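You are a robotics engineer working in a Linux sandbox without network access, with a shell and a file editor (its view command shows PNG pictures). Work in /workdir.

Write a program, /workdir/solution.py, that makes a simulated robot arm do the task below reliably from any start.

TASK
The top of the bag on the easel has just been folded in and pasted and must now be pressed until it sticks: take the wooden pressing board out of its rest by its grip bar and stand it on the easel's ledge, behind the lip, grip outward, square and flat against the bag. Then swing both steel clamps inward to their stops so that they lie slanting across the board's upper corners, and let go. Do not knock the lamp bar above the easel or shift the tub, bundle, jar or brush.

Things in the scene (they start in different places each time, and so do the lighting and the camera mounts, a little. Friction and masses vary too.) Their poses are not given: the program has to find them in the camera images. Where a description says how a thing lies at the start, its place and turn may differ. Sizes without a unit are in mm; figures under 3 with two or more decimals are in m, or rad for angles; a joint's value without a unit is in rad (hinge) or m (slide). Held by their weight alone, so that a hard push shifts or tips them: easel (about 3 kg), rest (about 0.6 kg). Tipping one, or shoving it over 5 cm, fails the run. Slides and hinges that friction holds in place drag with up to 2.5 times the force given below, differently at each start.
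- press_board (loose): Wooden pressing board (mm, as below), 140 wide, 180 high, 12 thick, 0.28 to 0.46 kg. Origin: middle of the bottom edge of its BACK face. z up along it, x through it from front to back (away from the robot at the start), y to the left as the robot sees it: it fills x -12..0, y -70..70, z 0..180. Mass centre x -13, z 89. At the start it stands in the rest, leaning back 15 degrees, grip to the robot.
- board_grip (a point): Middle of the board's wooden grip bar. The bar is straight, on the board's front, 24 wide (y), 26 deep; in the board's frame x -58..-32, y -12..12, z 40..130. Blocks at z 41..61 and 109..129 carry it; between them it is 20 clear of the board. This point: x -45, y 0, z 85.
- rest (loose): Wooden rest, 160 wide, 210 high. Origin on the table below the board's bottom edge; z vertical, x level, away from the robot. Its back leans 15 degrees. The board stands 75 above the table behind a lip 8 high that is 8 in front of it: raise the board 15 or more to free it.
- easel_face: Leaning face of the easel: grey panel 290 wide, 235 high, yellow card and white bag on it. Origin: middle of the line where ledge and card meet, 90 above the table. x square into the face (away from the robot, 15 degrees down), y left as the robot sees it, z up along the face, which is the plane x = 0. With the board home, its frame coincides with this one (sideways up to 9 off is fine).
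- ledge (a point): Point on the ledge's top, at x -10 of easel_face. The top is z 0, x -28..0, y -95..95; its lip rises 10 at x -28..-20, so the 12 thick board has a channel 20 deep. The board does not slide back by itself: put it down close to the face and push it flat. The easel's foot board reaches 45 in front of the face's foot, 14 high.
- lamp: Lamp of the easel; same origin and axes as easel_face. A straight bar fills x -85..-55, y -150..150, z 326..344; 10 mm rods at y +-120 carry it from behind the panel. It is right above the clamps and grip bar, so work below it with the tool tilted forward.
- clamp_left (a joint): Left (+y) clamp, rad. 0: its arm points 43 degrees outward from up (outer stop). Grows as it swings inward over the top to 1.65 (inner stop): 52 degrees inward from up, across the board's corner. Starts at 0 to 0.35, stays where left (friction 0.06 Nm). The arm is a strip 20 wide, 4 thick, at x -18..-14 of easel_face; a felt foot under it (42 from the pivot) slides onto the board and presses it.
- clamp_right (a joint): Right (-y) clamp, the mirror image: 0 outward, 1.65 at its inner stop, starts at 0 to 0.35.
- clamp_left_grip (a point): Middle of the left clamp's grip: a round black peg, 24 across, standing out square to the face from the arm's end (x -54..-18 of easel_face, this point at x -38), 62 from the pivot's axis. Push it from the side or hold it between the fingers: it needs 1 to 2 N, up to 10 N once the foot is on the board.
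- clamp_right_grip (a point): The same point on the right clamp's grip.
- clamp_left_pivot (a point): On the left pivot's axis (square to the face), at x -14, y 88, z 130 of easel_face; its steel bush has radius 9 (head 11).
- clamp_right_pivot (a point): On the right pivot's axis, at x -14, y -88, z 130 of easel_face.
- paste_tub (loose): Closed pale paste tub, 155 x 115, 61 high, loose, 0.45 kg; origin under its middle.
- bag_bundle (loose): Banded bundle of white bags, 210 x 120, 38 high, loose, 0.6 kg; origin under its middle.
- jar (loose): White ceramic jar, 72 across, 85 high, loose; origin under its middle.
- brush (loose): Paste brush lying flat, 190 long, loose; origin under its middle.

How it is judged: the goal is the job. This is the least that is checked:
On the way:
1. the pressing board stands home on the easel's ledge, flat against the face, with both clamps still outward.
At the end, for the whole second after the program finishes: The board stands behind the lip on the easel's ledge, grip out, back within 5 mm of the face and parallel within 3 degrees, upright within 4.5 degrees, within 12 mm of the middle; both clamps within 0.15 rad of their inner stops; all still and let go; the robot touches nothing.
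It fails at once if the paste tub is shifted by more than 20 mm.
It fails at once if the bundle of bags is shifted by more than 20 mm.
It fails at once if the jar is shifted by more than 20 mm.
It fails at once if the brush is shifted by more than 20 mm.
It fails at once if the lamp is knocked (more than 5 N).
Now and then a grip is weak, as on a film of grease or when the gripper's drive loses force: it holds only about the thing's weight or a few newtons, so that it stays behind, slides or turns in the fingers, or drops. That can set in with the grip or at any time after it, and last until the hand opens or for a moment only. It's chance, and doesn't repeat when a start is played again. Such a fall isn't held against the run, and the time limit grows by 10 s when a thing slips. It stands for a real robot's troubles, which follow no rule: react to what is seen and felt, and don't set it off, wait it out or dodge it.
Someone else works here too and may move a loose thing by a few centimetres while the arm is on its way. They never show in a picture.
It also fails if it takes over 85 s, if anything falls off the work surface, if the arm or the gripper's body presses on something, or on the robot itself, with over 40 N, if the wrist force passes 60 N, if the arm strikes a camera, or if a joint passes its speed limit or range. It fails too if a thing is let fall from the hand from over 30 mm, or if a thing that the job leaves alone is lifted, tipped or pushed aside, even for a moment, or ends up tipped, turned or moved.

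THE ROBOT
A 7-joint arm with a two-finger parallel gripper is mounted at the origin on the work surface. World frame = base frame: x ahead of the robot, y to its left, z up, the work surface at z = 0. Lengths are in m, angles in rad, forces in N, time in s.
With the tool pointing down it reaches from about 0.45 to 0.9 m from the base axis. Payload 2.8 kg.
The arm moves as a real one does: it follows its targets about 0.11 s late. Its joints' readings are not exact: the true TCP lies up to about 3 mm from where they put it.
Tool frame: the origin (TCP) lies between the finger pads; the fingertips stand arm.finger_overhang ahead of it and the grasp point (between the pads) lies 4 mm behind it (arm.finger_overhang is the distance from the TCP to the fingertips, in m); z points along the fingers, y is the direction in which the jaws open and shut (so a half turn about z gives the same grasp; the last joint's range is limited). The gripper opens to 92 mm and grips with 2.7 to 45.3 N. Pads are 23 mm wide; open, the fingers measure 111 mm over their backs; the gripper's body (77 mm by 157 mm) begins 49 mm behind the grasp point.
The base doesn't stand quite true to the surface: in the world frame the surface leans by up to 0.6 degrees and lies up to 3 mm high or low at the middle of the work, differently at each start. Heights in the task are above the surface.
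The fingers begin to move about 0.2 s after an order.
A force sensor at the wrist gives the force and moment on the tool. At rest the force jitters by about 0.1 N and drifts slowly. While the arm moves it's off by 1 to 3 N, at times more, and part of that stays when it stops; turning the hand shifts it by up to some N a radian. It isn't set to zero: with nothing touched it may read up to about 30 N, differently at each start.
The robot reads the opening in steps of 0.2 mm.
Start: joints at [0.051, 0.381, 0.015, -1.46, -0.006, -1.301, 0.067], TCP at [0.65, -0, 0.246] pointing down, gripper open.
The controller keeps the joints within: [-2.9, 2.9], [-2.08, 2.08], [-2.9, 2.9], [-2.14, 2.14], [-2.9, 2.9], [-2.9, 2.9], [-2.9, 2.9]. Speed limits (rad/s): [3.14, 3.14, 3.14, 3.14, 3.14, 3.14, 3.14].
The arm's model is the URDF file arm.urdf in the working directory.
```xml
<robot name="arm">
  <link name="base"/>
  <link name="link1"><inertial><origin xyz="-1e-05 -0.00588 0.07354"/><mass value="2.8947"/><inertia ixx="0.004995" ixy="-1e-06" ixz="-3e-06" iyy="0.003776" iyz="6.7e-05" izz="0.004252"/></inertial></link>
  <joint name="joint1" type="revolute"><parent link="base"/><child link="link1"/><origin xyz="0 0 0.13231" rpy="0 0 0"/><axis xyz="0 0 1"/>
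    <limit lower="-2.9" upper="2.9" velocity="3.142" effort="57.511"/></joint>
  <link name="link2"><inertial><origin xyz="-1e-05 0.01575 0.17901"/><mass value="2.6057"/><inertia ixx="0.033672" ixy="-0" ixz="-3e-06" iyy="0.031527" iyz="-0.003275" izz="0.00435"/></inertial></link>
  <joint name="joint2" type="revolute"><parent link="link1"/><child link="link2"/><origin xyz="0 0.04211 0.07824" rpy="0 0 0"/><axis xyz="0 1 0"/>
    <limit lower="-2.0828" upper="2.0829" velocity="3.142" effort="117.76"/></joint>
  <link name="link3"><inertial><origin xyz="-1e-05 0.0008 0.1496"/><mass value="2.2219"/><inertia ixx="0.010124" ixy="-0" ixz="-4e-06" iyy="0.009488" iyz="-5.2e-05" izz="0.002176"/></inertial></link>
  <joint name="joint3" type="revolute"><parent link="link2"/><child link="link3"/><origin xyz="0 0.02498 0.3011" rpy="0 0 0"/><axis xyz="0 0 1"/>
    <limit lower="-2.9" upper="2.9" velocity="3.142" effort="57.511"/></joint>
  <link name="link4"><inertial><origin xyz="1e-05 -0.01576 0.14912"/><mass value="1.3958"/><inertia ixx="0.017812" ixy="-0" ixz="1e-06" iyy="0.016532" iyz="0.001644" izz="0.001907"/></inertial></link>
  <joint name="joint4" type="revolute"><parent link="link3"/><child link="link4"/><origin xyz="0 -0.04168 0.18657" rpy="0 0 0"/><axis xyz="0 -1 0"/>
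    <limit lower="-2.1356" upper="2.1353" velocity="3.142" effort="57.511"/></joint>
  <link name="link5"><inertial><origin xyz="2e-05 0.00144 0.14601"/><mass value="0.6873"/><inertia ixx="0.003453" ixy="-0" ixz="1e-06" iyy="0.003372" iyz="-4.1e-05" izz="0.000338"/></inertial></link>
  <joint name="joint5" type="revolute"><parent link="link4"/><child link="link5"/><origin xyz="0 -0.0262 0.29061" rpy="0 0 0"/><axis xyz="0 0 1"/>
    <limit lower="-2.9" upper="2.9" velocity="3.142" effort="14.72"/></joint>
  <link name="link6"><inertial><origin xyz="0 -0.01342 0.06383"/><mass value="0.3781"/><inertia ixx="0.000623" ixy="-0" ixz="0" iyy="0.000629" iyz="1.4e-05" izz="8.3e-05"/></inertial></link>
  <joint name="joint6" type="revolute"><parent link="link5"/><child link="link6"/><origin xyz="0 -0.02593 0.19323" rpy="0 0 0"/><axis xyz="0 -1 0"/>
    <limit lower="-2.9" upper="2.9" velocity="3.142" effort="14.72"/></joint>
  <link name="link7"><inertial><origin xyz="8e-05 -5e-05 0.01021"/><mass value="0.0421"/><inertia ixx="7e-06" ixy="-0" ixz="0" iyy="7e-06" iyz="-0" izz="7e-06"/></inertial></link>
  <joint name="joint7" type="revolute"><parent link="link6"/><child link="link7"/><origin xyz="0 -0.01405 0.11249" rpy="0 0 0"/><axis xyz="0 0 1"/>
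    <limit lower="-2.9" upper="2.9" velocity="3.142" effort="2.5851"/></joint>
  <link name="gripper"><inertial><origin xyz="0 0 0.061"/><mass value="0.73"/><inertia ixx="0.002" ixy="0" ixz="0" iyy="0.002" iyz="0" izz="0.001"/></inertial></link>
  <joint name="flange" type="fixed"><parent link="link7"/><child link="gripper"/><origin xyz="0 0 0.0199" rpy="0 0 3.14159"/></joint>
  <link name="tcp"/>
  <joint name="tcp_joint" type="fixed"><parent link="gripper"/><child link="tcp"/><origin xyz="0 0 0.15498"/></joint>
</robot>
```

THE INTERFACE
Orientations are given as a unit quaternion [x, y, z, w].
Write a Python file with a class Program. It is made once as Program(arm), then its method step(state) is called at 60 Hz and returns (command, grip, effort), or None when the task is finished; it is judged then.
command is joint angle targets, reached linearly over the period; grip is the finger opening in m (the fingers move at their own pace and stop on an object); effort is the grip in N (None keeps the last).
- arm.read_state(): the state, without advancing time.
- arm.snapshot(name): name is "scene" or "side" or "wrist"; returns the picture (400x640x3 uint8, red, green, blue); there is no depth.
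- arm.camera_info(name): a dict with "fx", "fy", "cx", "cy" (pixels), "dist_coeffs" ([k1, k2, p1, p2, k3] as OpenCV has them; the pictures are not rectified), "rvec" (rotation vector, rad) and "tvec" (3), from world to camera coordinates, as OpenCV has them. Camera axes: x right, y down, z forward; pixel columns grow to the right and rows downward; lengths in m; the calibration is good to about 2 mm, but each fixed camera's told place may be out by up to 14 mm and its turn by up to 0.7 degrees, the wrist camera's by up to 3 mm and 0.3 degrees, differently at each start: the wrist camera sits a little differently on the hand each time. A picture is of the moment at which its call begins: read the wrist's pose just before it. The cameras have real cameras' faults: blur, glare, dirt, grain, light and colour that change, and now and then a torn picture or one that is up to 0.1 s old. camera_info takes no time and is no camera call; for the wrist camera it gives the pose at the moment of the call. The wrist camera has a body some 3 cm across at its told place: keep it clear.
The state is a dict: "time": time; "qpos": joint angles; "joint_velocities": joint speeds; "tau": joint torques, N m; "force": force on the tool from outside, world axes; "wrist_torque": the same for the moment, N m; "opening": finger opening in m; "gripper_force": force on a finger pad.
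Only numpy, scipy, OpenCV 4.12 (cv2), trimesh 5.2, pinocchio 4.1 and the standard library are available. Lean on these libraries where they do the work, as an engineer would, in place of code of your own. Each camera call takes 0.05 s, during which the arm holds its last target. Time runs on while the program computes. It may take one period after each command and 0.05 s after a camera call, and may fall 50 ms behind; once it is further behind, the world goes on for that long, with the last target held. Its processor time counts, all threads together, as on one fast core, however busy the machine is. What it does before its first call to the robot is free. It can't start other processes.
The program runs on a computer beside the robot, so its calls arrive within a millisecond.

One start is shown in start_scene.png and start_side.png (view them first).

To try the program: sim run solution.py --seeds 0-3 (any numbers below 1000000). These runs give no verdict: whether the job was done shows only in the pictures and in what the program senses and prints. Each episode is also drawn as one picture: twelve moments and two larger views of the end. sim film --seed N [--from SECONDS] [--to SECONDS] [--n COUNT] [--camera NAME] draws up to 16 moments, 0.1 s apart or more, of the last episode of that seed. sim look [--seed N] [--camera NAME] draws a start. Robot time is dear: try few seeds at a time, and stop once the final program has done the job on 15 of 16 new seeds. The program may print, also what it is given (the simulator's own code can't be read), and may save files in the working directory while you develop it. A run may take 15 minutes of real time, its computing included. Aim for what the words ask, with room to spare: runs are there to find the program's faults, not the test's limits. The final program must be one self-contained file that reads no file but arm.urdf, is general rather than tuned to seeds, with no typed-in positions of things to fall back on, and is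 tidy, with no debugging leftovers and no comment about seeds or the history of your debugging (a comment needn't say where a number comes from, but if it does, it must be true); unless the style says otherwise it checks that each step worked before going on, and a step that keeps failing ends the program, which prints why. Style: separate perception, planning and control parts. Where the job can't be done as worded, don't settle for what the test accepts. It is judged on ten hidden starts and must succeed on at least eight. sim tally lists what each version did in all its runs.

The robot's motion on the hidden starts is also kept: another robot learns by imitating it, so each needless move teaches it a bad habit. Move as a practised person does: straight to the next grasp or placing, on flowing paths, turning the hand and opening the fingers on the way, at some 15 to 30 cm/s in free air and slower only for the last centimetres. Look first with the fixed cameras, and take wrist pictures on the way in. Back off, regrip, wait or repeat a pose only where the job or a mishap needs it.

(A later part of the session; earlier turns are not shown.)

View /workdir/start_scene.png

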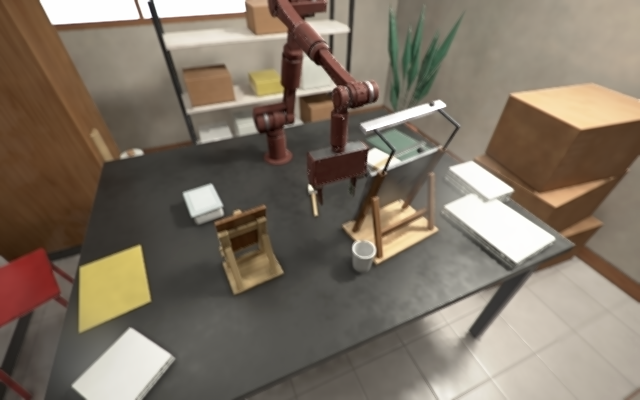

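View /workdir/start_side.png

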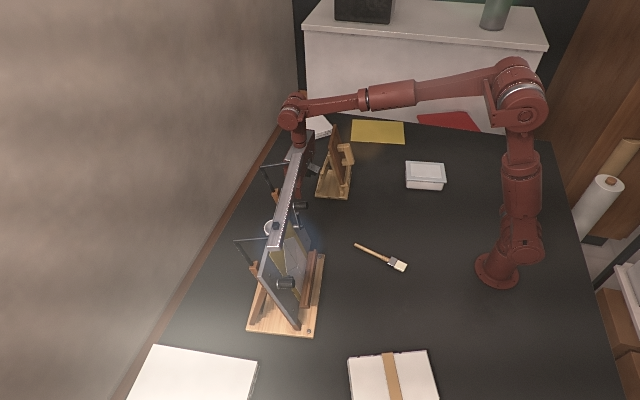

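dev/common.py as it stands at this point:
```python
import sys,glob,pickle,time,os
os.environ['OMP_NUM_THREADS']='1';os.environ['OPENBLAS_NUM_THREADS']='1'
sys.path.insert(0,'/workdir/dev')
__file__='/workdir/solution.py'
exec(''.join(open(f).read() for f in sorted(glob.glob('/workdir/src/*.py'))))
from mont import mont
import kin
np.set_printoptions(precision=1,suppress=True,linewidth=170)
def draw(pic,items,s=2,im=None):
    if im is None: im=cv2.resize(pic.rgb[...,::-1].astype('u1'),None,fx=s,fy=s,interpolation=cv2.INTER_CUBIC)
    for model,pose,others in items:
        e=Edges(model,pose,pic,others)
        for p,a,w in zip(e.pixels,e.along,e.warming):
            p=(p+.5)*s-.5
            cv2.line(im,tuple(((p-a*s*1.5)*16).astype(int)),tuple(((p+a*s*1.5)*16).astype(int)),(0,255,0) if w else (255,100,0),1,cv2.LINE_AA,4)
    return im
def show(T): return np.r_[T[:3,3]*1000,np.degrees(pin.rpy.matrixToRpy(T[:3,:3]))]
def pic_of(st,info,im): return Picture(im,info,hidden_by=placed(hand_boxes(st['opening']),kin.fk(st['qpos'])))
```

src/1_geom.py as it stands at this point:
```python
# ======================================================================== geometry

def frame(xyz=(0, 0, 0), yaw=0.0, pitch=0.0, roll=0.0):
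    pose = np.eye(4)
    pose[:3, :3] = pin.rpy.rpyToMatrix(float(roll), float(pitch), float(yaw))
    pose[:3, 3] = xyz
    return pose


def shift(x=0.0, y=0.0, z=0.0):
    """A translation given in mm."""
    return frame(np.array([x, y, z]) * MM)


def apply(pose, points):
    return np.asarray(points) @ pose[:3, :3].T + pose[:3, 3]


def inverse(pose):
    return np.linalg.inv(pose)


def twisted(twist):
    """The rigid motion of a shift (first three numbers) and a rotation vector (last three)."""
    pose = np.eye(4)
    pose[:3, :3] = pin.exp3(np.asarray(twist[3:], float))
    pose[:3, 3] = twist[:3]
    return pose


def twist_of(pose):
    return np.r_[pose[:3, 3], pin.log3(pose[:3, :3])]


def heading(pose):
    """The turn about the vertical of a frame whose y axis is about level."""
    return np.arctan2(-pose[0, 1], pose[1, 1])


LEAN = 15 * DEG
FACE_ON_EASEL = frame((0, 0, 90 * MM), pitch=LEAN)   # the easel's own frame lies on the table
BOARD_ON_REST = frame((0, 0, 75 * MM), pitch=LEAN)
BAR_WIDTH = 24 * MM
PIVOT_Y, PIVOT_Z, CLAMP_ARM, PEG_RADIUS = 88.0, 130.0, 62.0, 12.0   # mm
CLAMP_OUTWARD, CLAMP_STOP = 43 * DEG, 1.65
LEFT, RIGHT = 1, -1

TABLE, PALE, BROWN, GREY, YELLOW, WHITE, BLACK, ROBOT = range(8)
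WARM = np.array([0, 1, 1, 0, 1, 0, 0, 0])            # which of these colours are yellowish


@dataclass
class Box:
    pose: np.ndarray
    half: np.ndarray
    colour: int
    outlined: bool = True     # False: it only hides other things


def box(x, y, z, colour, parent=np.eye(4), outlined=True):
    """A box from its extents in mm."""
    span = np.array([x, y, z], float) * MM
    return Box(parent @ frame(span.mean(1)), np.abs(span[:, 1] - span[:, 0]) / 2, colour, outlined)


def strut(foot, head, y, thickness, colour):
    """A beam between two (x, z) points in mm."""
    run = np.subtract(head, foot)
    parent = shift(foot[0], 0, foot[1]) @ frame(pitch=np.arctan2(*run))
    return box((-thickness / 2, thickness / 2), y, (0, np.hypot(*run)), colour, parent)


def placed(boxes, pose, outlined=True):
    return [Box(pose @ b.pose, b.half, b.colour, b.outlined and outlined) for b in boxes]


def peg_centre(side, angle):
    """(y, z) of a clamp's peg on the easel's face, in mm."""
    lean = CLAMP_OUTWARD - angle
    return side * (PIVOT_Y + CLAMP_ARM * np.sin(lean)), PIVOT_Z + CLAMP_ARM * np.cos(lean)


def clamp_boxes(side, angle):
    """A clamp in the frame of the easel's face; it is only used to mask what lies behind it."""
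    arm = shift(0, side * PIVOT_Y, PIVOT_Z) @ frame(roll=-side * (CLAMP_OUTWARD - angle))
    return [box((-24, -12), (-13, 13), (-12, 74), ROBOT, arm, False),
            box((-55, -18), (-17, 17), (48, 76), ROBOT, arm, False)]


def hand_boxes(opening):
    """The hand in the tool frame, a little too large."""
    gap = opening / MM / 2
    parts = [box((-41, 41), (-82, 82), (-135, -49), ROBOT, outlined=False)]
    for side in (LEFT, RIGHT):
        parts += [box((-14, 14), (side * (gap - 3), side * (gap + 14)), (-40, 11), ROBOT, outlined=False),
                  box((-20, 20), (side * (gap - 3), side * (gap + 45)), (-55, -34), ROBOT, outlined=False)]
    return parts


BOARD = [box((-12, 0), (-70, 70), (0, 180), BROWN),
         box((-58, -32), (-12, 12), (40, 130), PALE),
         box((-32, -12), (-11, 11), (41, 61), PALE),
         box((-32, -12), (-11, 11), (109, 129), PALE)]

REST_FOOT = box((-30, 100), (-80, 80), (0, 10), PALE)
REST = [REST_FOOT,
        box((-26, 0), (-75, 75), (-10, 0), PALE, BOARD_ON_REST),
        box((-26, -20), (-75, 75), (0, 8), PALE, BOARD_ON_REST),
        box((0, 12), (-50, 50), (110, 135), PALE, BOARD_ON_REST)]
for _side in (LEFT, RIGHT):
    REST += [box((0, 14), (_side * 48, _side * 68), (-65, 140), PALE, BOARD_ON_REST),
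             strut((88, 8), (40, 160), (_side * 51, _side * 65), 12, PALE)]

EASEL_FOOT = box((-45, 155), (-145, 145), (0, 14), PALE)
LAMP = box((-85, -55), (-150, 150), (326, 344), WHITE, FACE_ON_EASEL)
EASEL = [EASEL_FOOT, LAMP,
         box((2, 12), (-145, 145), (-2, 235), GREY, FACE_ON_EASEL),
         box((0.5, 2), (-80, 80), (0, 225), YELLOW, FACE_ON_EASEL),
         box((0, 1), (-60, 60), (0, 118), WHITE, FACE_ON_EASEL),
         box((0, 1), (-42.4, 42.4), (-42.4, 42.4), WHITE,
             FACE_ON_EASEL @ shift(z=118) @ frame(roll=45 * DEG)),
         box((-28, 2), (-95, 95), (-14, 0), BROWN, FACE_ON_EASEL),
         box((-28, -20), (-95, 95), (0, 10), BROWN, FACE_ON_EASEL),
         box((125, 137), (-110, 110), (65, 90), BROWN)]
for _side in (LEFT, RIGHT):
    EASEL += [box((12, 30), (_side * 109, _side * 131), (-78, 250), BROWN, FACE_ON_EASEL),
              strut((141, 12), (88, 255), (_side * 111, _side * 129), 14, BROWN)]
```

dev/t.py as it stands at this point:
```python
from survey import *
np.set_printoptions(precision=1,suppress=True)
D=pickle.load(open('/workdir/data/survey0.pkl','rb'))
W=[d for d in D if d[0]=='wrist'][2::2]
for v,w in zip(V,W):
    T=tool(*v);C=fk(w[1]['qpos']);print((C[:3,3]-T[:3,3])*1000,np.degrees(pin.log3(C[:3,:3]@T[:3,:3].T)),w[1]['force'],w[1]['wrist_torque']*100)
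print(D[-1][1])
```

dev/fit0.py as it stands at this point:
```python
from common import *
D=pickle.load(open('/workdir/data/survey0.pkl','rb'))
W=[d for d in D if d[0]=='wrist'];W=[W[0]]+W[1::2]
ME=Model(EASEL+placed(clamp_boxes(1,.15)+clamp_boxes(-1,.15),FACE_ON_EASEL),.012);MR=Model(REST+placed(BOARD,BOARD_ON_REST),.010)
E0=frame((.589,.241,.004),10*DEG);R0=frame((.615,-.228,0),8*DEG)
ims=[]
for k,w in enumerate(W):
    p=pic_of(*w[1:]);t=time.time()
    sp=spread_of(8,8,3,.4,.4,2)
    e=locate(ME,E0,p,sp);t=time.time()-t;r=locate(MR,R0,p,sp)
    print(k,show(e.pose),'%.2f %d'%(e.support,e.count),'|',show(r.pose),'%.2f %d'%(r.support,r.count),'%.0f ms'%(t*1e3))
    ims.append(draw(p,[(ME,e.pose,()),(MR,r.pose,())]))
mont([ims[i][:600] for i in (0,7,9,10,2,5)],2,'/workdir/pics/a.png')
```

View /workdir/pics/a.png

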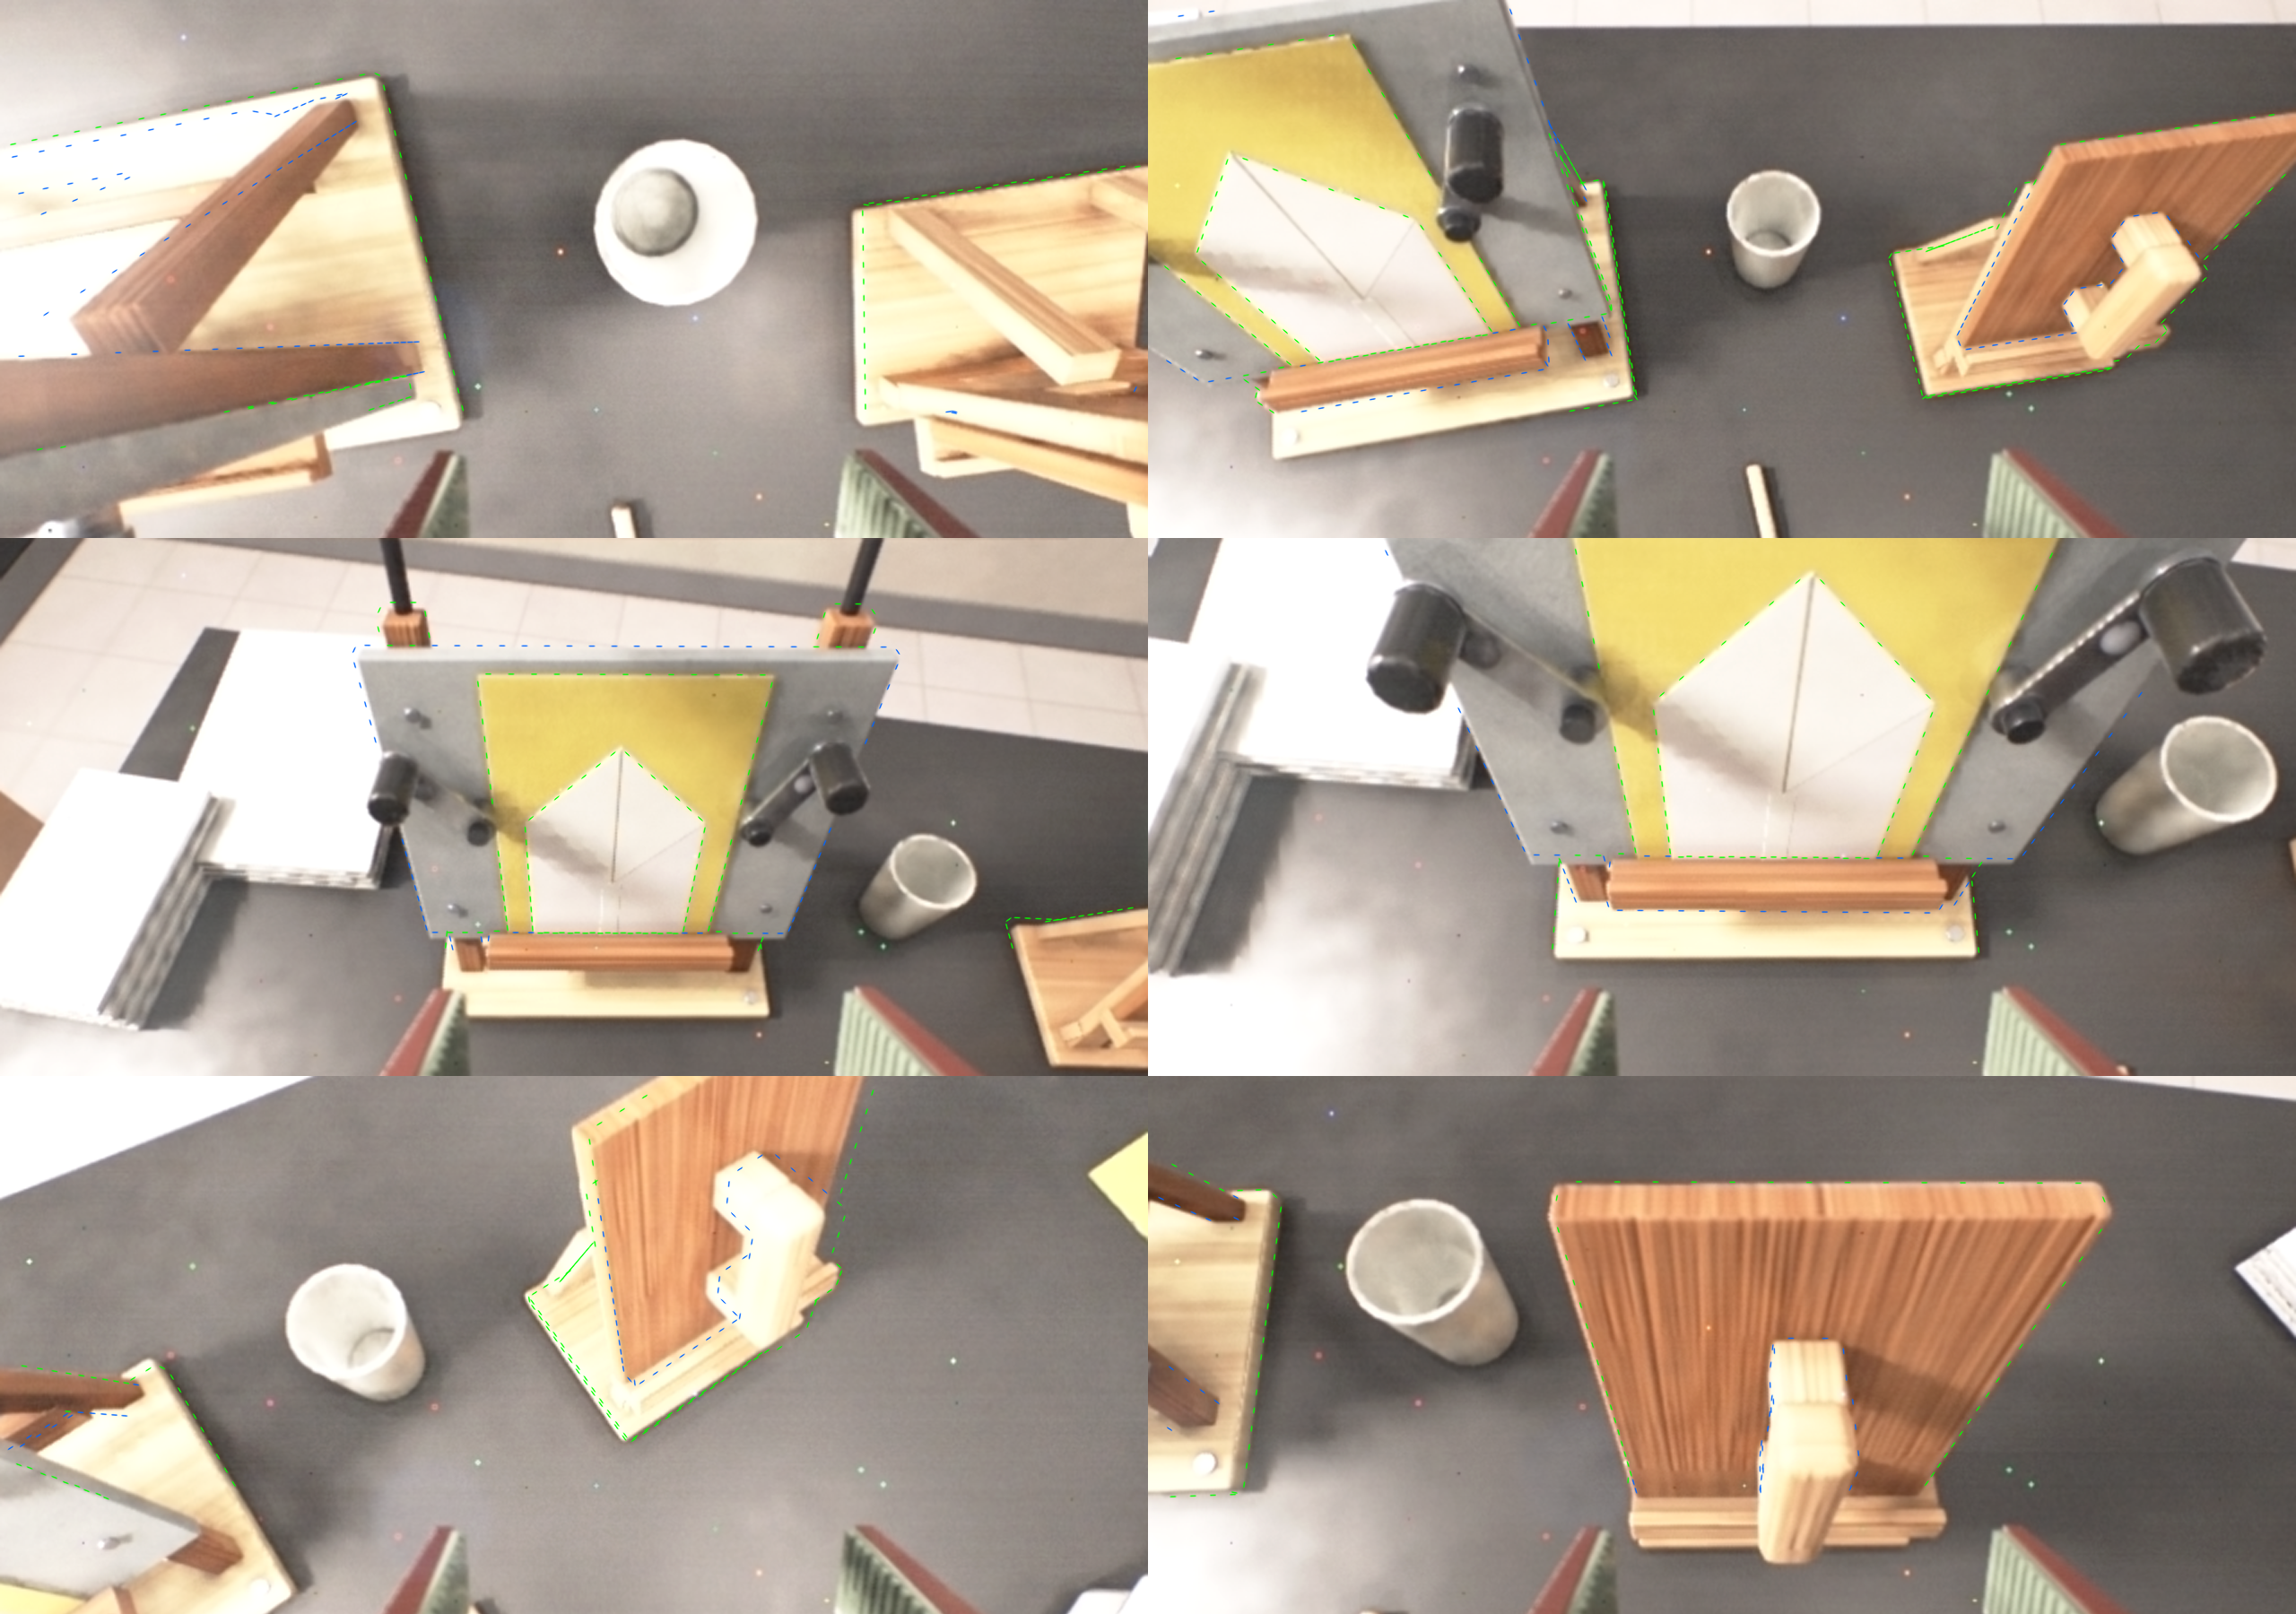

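```bash
cd /workdir; python3 - <<'E'
s=open('src/1_geom.py').read()
a=s.index('    parts = [box((-41');b=s.index('    return parts')
s=s[:a]+'''    parts = [box((-39, 14), (-82, 82), (-135, -64), ROBOT, outlined=False)]
    for side in (LEFT, RIGHT):
        parts += [box((-13, 13), (side * (gap - 2), side * (gap + 9)), (-20, 10), ROBOT, outlined=False),
                  box((-13, 13), (side * (gap - 2), side * (gap + 14)), (-50, -20), ROBOT, outlined=False),
                  box((-14, 14), (side * (gap - 2), side * (gap + 40)), (-65, -47), ROBOT, outlined=False)]
'''+s[b:]
s=s.replace("strut((141, 12), (88, 255), (_side * 111, _side * 129), 14, BROWN)","strut((138, 12), (72, 245), (_side * 111, _side * 129), 16, BROWN)").replace("box((125, 137), (-110, 110), (65, 90), BROWN)","box((112, 122), (-110, 110), (68, 92), BROWN)")
open('src/1_geom.py','w').write(s)
E
cat > dev/bundle.py <<'E'
from common import *
from scipy.spatial import cKDTree
D=pickle.load(open('/workdir/data/survey0.pkl','rb'))
W=[d for d in D if d[0]=='wrist'];W=[W[0]]+W[1::2]
pics=[pic_of(*w[1:]) for w in W];V0=[p.view.copy() for p in pics]
objs=[[EASEL,frame((.591,.241,.006),10*DEG)],[REST,frame((.613,-.229,0),8.2*DEG)],[BOARD,frame((.6145,-.2255,-.001),8.2*DEG)@BOARD_ON_REST]]
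orig=[[(b.pose.copy(),b.half.copy()) for b in o[0]] for o in objs]
cl=placed(clamp_boxes(1,.05)+clamp_boxes(-1,.2),FACE_ON_EASEL)
off=np.cumsum([24]+[6*len(o[0]) for o in objs]);N=off[-1];x=np.zeros(N)
sig=np.full(N,.003);sig[:6]=spread_of(2,2,2,.2,.2,.2);sig[6:24]=np.tile(spread_of(20,20,20,2,2,4),3)
sig[off[2]:off[2]+12]=2e-4
for k in (6,7):sig[24+6*k:30+6*k]=3e-4
sig[24+36+4]=.003
sig[24+4:24+6]=3e-4;sig[off[1]+4]=3e-4;sig[24+24:24+26]=3e-4;sig[24+30:24+32]=3e-4
for it,reach in enumerate([8,8,6,6,4,4,3,3,3]):
    A=[];r=[];w=[]
    for p,v in zip(pics,V0):
        p.view=inverse(twisted(x[:6]))@v;p.eye=inverse(p.view)[:3,3]
        for k,(B,T0) in enumerate(objs):
            T=T0@twisted(x[6+6*k:12+6*k]);oth=sum([placed(b,t@twisted(x[6+6*j:12+6*j])) for j,(b,t) in enumerate(objs) if j!=k],[])+placed(cl,objs[0][1])
            M=Model(B,.008);e=Edges(M,T,p,oth)
            if len(e)<5:continue
            own=np.concatenate([np.full(len(Model([b],.008).points),i) for i,b in enumerate(B)])
            ix=cKDTree(apply(T,M.points)).query(e.points)[1]
            o,pw=strongest_offsets(e.strength(reach+1));J=np.zeros((len(e),N))
            J[:,:6]=-e.jacobian(inverse(p.view));J[:,6+6*k:12+6*k]=e.jacobian(T)
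            for i,b in enumerate(B):
                m=np.nonzero(own[ix]==i)[0];pull=e.jacobian(T@b.pose)[m,:3];loc=apply(inverse(T@b.pose),e.points[m])
                for a in range(3):
                    for s,sg in enumerate((-1,1)):J[m,off[k]+6*i+2*a+s]=pull[:,a]*(np.abs(loc[:,a]-sg*b.half[a])<1e-6)
            A.append(J);r.append(o);w.append(pw*e.weight)
    A=np.vstack(A);r=np.concatenate(r);w0=np.concatenate(w);dx=np.zeros(N)
    for tol in (reach/2,reach/3,1):
        w=.3*w0/(1+((r-A@dx)/tol)**2)**2;H=A.T@(w[:,None]*A)+np.diag(sig**-2);dx=np.linalg.solve(H,A.T@(w*r)-x/sig**2)
    x+=dx;print(np.median(np.abs(r)))
    for k,(B,_) in enumerate(objs):
        for i,b in enumerate(B):
            P,h=orig[k][i];d=x[off[k]+6*i:off[k]+6*i+6].reshape(3,2);b.pose=P@frame(d.mean(1));b.half=np.maximum(h+(d[:,1]-d[:,0])/2,2e-4)
sd=np.sqrt(np.linalg.inv(H).diagonal())
print('cam',show(twisted(x[:6])))
for k,(B,T0) in enumerate(objs):
    print('obj',show(T0@twisted(x[6+6*k:12+6*k])))
    for i in range(len(B)):
        s=slice(off[k]+6*i,off[k]+6*i+6);print('  ',i,orig[k][i][1]*2000,np.where(sd[s]<.002,x[s]*1000,np.nan))
ims=[]
for p in pics:
    al=[(B,T0@twisted(x[6+6*k:12+6*k])) for k,(B,T0) in enumerate(objs)]
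    ims.append(draw(p,[(Model(B,.008),T,sum([placed(*a) for j,a in enumerate(al) if j!=k],[])) for k,(B,T) in enumerate(al)]))
mont([ims[i][:600] for i in (0,7,9,6,2,5)],2,'/workdir/pics/a.png')
E
python3 dev/bundle.py
```

View /workdir/pics/a.png

```text
1.5535320057958353
0.6428430678966872
0.5666484180926521
0.5376296595209686
0.5175345720761814
0.5274199023969693
0.49633553051970536
0.5188364832399761
0.49124862167350564
cam [-0.  -2.2  0.7  0.1  0.   0.6]
obj [596.6 242.5   5.3   0.4  -0.1   9.6]
   0 [200. 290.  14.] [-2.7  0.8 -1.2  3.2  0.2 -0.1]
   1 [ 30. 300.  18.] [nan nan nan nan nan nan]
   2 [ 10. 290. 237.] [-0.2  2.1  1.   0.5 -7.8 -1.6]
   3 [  1.5 160.  225. ] [-0.1  nan -0.6  1.1 -2.   0.8]
   4 [  1. 120. 118.] [-0.1  0.   0.1  1.1 -0.9  nan]
   5 [ 1.  84.8 84.8] [0.  0.  nan 1.7 nan 0.7]
   6 [ 30. 190.  14.] [ 0.1  0.  -0.  -0.   1.2  0. ]
   7 [  8. 190.  10.] [-0.  0. -0. -0. -0.  0.]
   8 [ 10. 220.  24.] [ 1.6  nan -0.3  nan  nan  nan]
   9 [ 18.  22. 328.] [ 1.7  nan  1.  -1.4  nan  nan]
   10 [ 16.   18.  242.2] [nan nan nan nan nan nan]
   11 [ 18.  22. 328.] [ 1.6  1.4  1.5 -1.1  nan  nan]
   12 [ 16.   18.  242.2] [ 0.2 -1.9  1.6 -1.9  nan  nan]
obj [ 614.7 -227.8    5.3    0.1   -1.     8.2]
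   0 [130. 160.  10.] [-1.3  2.9 -2.5  3.6  0.1 -3.8]
   1 [ 26. 150.  10.] [-1.5  nan -0.1 -0.7  nan  nan]
   2 [  6. 150.   8.] [-0.   nan  0.3  0.2  nan -0. ]
   3 [ 12. 100.  25.] [nan nan nan nan nan nan]
   4 [ 14.  20. 205.] [nan nan nan 1.7 nan nan]
   5 [ 12.   14.  159.4] [ nan -3.7  nan  nan  nan  nan]
   6 [ 14.  20. 205.] [nan nan -2. nan nan nan]
   7 [ 12.   14.  159.4] [nan nan nan nan nan nan]
obj [ 616.4 -225.6   74.     0.    15.2    8. ]
   0 [ 12. 140. 180.] [ 0.1 -0.   0.1 -0.1  0.  -0. ]
   1 [26. 24. 90.] [-0.1  0.  -0.   0.  -0.   0. ]
   2 [20. 22. 20.] [ nan -0.9  nan  1.8  nan  nan]
   3 [20. 22. 20.] [ nan -1.5  0.7  1.3  nan  1. ]
```

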